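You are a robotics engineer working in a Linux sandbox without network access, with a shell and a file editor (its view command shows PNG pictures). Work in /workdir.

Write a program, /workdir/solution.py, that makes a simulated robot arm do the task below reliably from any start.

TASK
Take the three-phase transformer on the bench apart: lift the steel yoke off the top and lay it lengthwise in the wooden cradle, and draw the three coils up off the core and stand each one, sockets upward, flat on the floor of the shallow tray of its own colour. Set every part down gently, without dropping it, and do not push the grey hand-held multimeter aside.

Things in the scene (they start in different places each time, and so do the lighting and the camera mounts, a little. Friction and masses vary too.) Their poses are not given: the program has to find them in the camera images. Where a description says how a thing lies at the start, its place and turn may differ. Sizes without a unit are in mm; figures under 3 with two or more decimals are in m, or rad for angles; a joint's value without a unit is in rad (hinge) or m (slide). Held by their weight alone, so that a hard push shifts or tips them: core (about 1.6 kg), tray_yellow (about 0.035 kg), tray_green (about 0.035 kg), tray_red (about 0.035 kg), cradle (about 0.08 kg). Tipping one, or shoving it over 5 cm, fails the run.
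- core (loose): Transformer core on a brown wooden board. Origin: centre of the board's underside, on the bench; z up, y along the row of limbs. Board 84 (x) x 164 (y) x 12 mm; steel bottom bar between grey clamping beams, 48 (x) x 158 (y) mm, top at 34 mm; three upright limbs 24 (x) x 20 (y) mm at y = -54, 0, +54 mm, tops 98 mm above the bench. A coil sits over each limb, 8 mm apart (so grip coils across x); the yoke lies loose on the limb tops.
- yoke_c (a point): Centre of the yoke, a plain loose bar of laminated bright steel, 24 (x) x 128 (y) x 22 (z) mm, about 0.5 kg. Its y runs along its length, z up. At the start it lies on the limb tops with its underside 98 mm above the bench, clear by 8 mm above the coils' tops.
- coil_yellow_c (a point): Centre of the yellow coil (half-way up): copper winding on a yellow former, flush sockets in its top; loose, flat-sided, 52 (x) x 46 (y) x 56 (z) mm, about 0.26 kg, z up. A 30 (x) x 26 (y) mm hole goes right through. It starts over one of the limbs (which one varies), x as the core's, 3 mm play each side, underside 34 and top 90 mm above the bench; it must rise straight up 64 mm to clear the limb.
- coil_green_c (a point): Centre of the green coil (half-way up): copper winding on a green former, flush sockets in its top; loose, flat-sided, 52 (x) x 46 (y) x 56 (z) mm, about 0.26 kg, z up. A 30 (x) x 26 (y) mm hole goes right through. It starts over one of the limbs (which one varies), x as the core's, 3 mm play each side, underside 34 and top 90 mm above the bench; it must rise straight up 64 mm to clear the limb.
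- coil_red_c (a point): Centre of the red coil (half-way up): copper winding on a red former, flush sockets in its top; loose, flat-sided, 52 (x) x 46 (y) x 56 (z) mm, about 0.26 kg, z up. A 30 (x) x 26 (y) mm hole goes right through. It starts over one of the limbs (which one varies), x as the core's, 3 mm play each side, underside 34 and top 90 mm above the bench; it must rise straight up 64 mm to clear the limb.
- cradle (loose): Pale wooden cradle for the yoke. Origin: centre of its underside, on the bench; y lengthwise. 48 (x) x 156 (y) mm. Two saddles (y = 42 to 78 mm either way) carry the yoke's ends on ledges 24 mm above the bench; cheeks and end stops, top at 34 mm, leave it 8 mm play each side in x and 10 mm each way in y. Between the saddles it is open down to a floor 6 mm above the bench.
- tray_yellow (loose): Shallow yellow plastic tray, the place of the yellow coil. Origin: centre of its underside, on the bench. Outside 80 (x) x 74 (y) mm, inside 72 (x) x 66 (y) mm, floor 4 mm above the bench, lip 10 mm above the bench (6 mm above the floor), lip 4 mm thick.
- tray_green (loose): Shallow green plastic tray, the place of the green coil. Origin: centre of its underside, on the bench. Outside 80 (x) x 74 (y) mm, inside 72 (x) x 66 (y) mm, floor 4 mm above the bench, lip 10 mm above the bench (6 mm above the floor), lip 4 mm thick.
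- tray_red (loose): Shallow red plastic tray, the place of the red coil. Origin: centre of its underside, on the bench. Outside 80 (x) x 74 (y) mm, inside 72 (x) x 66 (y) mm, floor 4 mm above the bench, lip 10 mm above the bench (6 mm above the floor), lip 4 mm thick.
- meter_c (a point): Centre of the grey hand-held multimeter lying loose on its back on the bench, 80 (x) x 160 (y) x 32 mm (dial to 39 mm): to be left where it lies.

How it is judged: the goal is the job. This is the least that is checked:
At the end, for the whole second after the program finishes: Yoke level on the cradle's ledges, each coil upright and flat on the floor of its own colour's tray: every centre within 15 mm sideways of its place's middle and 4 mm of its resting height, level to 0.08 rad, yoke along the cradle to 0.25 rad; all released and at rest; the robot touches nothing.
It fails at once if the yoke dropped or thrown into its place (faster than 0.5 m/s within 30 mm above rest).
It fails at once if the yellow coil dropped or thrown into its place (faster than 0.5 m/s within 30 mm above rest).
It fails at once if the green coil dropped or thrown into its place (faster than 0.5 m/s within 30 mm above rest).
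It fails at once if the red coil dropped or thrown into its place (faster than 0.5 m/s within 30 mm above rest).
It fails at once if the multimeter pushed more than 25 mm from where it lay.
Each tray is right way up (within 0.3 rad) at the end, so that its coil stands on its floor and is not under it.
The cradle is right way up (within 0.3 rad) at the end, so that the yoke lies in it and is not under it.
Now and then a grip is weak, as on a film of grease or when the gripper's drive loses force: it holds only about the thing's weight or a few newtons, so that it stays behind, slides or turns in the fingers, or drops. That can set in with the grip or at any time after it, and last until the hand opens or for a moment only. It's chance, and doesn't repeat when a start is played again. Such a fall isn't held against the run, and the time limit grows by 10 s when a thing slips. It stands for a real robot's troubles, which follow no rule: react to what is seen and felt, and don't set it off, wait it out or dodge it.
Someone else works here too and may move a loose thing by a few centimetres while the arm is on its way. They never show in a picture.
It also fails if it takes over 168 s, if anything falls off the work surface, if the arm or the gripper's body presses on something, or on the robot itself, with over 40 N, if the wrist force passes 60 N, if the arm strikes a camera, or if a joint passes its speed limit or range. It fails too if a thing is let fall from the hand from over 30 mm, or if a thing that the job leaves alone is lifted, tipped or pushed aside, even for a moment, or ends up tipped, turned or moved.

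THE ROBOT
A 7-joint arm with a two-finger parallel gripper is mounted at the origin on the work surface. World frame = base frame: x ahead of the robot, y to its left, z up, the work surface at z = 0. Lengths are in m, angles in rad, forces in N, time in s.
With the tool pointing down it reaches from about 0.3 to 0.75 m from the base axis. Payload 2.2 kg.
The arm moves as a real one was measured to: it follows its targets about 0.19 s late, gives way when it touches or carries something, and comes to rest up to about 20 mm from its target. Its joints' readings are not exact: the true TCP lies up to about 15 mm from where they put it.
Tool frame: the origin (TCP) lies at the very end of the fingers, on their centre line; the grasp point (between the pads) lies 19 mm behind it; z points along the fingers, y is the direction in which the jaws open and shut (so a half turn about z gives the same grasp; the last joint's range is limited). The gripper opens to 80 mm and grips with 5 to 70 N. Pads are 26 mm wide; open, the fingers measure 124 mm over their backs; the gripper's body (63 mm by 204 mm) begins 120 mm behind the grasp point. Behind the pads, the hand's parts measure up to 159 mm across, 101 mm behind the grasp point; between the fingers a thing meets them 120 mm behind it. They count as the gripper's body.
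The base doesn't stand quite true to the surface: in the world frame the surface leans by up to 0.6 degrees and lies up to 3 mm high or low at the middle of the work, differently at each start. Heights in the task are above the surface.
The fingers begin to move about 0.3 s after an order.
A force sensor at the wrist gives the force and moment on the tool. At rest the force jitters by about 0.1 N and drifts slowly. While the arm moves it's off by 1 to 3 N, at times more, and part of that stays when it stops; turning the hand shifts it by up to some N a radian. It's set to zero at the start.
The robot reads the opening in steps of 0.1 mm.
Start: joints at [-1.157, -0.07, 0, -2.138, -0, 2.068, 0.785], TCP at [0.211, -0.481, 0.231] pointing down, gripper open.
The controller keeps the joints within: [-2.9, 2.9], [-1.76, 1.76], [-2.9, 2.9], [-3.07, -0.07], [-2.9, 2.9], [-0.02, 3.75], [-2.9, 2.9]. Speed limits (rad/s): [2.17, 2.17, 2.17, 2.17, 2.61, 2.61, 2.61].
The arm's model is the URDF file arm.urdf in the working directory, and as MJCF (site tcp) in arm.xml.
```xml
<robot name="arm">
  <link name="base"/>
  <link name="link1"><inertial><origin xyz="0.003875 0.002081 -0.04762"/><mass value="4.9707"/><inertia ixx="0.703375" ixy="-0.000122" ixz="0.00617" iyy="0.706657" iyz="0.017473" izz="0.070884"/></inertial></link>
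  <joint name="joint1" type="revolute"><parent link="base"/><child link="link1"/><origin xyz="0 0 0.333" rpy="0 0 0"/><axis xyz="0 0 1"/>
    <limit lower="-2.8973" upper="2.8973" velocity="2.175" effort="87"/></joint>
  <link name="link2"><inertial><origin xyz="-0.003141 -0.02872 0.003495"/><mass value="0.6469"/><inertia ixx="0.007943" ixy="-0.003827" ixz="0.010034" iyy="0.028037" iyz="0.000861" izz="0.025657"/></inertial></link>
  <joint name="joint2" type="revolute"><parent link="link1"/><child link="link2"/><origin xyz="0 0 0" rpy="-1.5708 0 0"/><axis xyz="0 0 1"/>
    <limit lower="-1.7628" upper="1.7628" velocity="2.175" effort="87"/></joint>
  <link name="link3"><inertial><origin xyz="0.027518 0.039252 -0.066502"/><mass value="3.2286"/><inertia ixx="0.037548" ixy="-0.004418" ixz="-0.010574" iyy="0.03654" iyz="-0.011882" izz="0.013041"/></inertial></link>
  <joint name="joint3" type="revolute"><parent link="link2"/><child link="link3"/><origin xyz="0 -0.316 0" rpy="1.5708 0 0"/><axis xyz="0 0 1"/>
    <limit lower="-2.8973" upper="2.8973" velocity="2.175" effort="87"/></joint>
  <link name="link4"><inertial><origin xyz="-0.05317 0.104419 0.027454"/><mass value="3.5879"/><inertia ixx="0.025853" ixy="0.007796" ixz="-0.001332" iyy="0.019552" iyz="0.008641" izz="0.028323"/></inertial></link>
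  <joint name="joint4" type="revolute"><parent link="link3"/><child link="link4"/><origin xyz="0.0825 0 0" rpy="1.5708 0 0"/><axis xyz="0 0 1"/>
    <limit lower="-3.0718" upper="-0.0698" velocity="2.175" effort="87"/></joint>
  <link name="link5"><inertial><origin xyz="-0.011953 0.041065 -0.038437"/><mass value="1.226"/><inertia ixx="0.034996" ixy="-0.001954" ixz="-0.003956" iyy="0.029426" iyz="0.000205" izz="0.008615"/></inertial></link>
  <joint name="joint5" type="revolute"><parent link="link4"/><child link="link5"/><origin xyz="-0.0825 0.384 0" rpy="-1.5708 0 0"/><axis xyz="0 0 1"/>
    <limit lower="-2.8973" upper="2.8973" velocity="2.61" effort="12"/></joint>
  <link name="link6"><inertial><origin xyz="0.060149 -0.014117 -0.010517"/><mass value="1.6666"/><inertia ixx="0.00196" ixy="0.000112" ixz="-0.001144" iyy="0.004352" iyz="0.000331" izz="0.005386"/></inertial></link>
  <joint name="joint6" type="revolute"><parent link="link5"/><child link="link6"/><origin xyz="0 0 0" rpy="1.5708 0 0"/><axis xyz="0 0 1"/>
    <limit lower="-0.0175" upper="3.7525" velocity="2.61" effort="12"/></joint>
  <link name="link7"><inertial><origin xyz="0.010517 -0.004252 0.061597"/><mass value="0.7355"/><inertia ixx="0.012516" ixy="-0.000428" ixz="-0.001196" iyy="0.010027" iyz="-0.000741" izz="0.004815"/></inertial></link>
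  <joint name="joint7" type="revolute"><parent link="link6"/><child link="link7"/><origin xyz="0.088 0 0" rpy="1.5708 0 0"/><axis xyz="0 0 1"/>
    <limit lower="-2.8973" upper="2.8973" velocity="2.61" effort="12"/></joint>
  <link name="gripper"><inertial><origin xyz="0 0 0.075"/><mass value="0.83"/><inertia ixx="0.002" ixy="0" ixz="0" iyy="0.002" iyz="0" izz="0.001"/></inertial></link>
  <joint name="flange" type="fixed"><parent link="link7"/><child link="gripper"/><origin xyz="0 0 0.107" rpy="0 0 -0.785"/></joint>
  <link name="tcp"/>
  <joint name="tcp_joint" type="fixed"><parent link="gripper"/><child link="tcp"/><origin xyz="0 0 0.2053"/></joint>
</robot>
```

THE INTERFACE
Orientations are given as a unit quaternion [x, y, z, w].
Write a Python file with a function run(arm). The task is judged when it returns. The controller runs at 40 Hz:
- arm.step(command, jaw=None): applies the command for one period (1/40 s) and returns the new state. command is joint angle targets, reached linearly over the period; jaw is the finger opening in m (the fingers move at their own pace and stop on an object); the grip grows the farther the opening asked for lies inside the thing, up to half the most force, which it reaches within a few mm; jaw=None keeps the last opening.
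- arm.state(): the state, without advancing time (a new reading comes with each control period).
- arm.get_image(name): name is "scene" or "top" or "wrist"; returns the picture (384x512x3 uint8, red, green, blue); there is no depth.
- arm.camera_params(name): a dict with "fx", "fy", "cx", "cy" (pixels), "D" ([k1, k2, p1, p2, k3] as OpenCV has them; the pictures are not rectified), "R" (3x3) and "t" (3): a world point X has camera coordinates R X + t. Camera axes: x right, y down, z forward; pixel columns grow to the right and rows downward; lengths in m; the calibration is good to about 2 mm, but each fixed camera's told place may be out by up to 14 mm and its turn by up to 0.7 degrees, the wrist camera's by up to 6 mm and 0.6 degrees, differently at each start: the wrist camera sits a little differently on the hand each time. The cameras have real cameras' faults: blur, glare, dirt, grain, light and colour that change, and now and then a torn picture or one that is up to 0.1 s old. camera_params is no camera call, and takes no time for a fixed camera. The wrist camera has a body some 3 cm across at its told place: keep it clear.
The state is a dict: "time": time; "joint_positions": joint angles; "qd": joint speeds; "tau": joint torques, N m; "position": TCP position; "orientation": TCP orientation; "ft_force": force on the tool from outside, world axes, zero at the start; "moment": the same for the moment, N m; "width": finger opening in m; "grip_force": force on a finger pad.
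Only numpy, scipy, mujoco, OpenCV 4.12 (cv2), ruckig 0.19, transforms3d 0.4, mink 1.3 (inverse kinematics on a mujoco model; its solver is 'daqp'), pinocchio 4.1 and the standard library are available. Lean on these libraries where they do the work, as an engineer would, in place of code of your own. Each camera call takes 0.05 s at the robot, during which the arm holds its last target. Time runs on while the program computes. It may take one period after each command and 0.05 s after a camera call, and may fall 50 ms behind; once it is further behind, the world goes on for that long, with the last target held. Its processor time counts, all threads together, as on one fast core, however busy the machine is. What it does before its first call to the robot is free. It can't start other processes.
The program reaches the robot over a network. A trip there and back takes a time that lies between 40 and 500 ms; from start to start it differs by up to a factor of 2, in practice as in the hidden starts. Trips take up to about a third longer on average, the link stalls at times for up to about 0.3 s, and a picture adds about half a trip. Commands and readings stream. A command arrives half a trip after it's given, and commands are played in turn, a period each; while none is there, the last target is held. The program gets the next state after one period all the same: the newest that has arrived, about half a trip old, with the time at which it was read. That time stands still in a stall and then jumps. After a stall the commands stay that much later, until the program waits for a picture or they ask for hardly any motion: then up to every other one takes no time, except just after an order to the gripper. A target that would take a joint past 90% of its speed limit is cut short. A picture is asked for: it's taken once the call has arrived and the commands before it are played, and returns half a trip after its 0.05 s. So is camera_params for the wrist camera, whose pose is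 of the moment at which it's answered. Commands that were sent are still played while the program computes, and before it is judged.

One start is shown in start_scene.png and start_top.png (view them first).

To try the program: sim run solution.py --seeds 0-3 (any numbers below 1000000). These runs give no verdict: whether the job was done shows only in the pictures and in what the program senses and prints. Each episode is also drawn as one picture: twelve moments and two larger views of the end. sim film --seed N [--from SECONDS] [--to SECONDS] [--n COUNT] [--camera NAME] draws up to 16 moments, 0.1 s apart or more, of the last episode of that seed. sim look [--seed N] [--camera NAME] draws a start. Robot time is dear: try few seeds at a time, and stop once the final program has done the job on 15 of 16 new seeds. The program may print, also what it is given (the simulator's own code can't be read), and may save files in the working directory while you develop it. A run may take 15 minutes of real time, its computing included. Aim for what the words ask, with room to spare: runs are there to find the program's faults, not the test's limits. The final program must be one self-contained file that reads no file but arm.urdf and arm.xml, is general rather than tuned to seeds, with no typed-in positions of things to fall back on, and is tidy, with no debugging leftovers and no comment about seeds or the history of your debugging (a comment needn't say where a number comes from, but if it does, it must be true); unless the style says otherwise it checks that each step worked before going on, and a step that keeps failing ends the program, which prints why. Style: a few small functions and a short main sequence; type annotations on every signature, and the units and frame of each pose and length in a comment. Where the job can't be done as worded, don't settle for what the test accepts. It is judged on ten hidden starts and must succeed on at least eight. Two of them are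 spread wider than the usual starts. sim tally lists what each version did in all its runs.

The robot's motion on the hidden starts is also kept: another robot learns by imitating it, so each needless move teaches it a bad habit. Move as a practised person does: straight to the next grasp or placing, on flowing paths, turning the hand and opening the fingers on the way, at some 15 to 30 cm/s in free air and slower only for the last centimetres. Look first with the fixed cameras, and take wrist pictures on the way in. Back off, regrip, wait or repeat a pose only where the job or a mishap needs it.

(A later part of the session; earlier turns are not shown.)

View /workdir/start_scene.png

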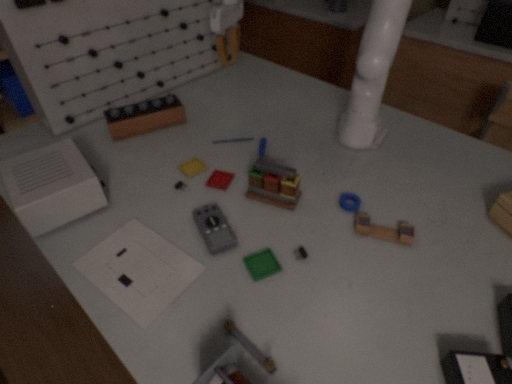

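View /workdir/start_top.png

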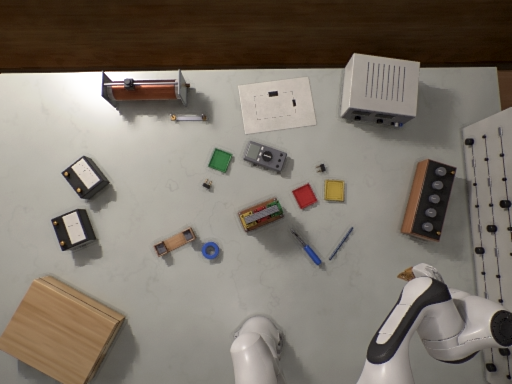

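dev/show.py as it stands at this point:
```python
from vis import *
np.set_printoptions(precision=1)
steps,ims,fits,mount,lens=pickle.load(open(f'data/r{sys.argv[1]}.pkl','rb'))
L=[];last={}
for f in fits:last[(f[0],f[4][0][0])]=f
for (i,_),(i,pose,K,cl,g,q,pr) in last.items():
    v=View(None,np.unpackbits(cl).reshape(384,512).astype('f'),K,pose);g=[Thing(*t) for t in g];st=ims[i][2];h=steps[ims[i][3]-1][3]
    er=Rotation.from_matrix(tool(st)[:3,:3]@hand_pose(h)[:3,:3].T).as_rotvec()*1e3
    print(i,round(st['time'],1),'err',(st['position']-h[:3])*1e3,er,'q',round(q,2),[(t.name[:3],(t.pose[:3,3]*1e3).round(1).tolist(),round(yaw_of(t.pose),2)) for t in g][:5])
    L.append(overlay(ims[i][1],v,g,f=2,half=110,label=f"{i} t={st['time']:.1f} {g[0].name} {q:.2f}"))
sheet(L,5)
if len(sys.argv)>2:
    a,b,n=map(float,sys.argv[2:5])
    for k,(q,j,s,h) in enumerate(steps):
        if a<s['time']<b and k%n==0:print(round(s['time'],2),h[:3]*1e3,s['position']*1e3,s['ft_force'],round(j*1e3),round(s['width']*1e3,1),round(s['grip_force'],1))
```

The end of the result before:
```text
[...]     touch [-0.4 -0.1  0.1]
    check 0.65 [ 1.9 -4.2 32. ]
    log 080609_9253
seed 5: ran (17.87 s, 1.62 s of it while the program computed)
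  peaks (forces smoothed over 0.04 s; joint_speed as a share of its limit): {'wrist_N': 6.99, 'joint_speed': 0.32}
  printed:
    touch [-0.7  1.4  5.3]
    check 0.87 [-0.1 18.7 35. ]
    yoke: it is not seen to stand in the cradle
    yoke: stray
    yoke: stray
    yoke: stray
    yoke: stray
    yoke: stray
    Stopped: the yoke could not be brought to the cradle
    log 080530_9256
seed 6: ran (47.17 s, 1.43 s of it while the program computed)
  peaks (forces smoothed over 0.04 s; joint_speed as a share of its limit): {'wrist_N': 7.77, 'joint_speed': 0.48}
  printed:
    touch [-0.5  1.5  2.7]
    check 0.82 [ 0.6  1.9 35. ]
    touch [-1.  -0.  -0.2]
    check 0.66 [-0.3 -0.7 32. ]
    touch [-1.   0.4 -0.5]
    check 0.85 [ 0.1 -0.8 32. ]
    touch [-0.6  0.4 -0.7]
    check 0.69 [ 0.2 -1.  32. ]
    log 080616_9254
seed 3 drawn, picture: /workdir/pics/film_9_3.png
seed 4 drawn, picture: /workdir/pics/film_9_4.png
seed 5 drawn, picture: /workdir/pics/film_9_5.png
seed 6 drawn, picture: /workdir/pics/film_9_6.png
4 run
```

```bash
cd /workdir; python dev/show.py 080609_9253; cp dev/m.png dev/m2.png;  python dev/show.py 080530_9256
```

View /workdir/dev/m.png

View /workdir/dev/m2.png

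View /workdir/pics/film_9_5.png

```text
3 6.7 err [ 1.1  0.6 -0.4] [ 0.2 -2.3  1.7] q 0.96 [('cor', [539.4, 45.5, 6.9], -0.56), ('yok', [539.5, 47.0, 115.9], -0.57), ('gre', [511.9, 0.1, 68.9], -0.58), ('yel', [539.6, 48.5, 68.9], -0.57), ('red', [569.6, 93.8, 68.9], -0.55)]
4 11.1 err [ 0.5  1.2 -1. ] [ 0.5 -0.6  2.1] q 0.73 [('yok', [364.2, 320.9, 112.2], 0.12)]
4 11.1 err [ 0.5  1.2 -1. ] [ 0.5 -0.6  2.1] q 0.92 [('cra', [360.0, 348.7, 6.4], 0.18)]
5 13.8 err [-0.5  1.3  0.8] [ 1.7 -2.3  0.9] q 0.88 [('cra', [359.8, 349.9, 6.8], 0.18), ('yok', [360.8, 351.1, 41.8], 0.17)]
6 16.6 err [0.6 0.8 0.1] [-0.5 -2.7  0.3] q 0.81 [('cor', [540.4, 45.5, 6.8], -0.56), ('yel', [541.4, 47.2, 68.8], -0.55), ('gre', [512.1, -0.8, 68.8], -0.57), ('red', [570.5, 92.2, 68.8], -0.56)]
7 20.7 err [-0.4 -0.6 -1. ] [-3.5  1.   2.6] q 0.49 [('red', [692.0, 191.0, 137.7], 0.1)]
7 20.7 err [-0.4 -0.6 -1. ] [-3.5  1.   2.6] q 0.99 [('red', [693.7, 204.4, 5.4], 0.09)]
8 23.2 err [-0.9  0.4  0.8] [-3.4 -1.9  2.9] q 0.78 [('red', [692.9, 206.0, 6.4], 0.09), ('red', [693.4, 205.2, 38.4], 0.09)]
9 25.8 err [ 0.5  0.3 -0.5] [-0.   0.6  0.8] q 0.92 [('cor', [539.0, 46.3, 6.8], -0.56), ('yel', [539.3, 47.5, 68.8], -0.55), ('gre', [511.0, 0.8, 68.8], -0.57)]
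10 30.1 err [-0.2  0.2 -1.7] [-0.1  3.2  1.4] q 0.89 [('gre', [541.1, -250.9, 127.0], -0.21)]
10 30.1 err [-0.2  0.2 -1.7] [-0.1  3.2  1.4] q 1.0 [('gre', [544.3, -256.5, 6.9], -0.24)]
11 32.7 err [-1.  -0.6  0.7] [-2.2  0.7  1.3] q 0.81 [('gre', [543.7, -254.2, 5.9], -0.23), ('gre', [543.8, -257.8, 37.9], -0.24)]
12 35.5 err [ 0.5 -0.2 -0.8] [-0.5  0.6  0.6] q 0.82 [('cor', [539.7, 46.2, 6.7], -0.56), ('yel', [540.6, 48.4, 68.7], -0.56)]
13 40.4 err [ 0.4  0.4 -2.4] [2.8 3.8 1.7] q 0.45 [('yel', [403.8, -273.4, 127.1], 0.0)]
13 40.4 err [ 0.4  0.4 -2.4] [2.8 3.8 1.7] q 0.99 [('yel', [405.6, -279.7, 7.1], 0.02)]
14 43.0 err [-0.6  0.1  0.4] [-0.6  1.1  0.3] q 0.65 [('yel', [405.1, -277.3, 6.5], 0.01), ('yel', [407.1, -281.5, 38.5], 0.03)]
3 5.6 err [ 0.4  0.4 -0.1] [-0.2 -1.6  2.5] q 0.85 [('cor', [598.2, -59.5, 5.9], -0.15), ('yok', [597.2, -59.2, 114.9], -0.15), ('yel', [590.4, -110.8, 67.9], -0.14), ('gre', [598.9, -56.9, 67.9], -0.12), ('red', [605.9, -4.1, 67.9], -0.15)]
4 9.7 err [-0.4  0.1 -1.4] [-0.6  2.   1.4] q 0.7 [('yok', [539.4, -353.6, 108.8], 0.22)]
4 9.7 err [-0.4  0.1 -1.4] [-0.6  2.   1.4] q 0.51 [('cra', [536.6, -343.9, 5.6], 0.29)]
5 12.2 err [-0.5  1.3 -0.3] [-0.5  2.7  2.4] q 0.87 [('cra', [541.7, -360.2, 5.5], 0.29), ('yok', [536.3, -342.3, 40.5], 0.31)]
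```

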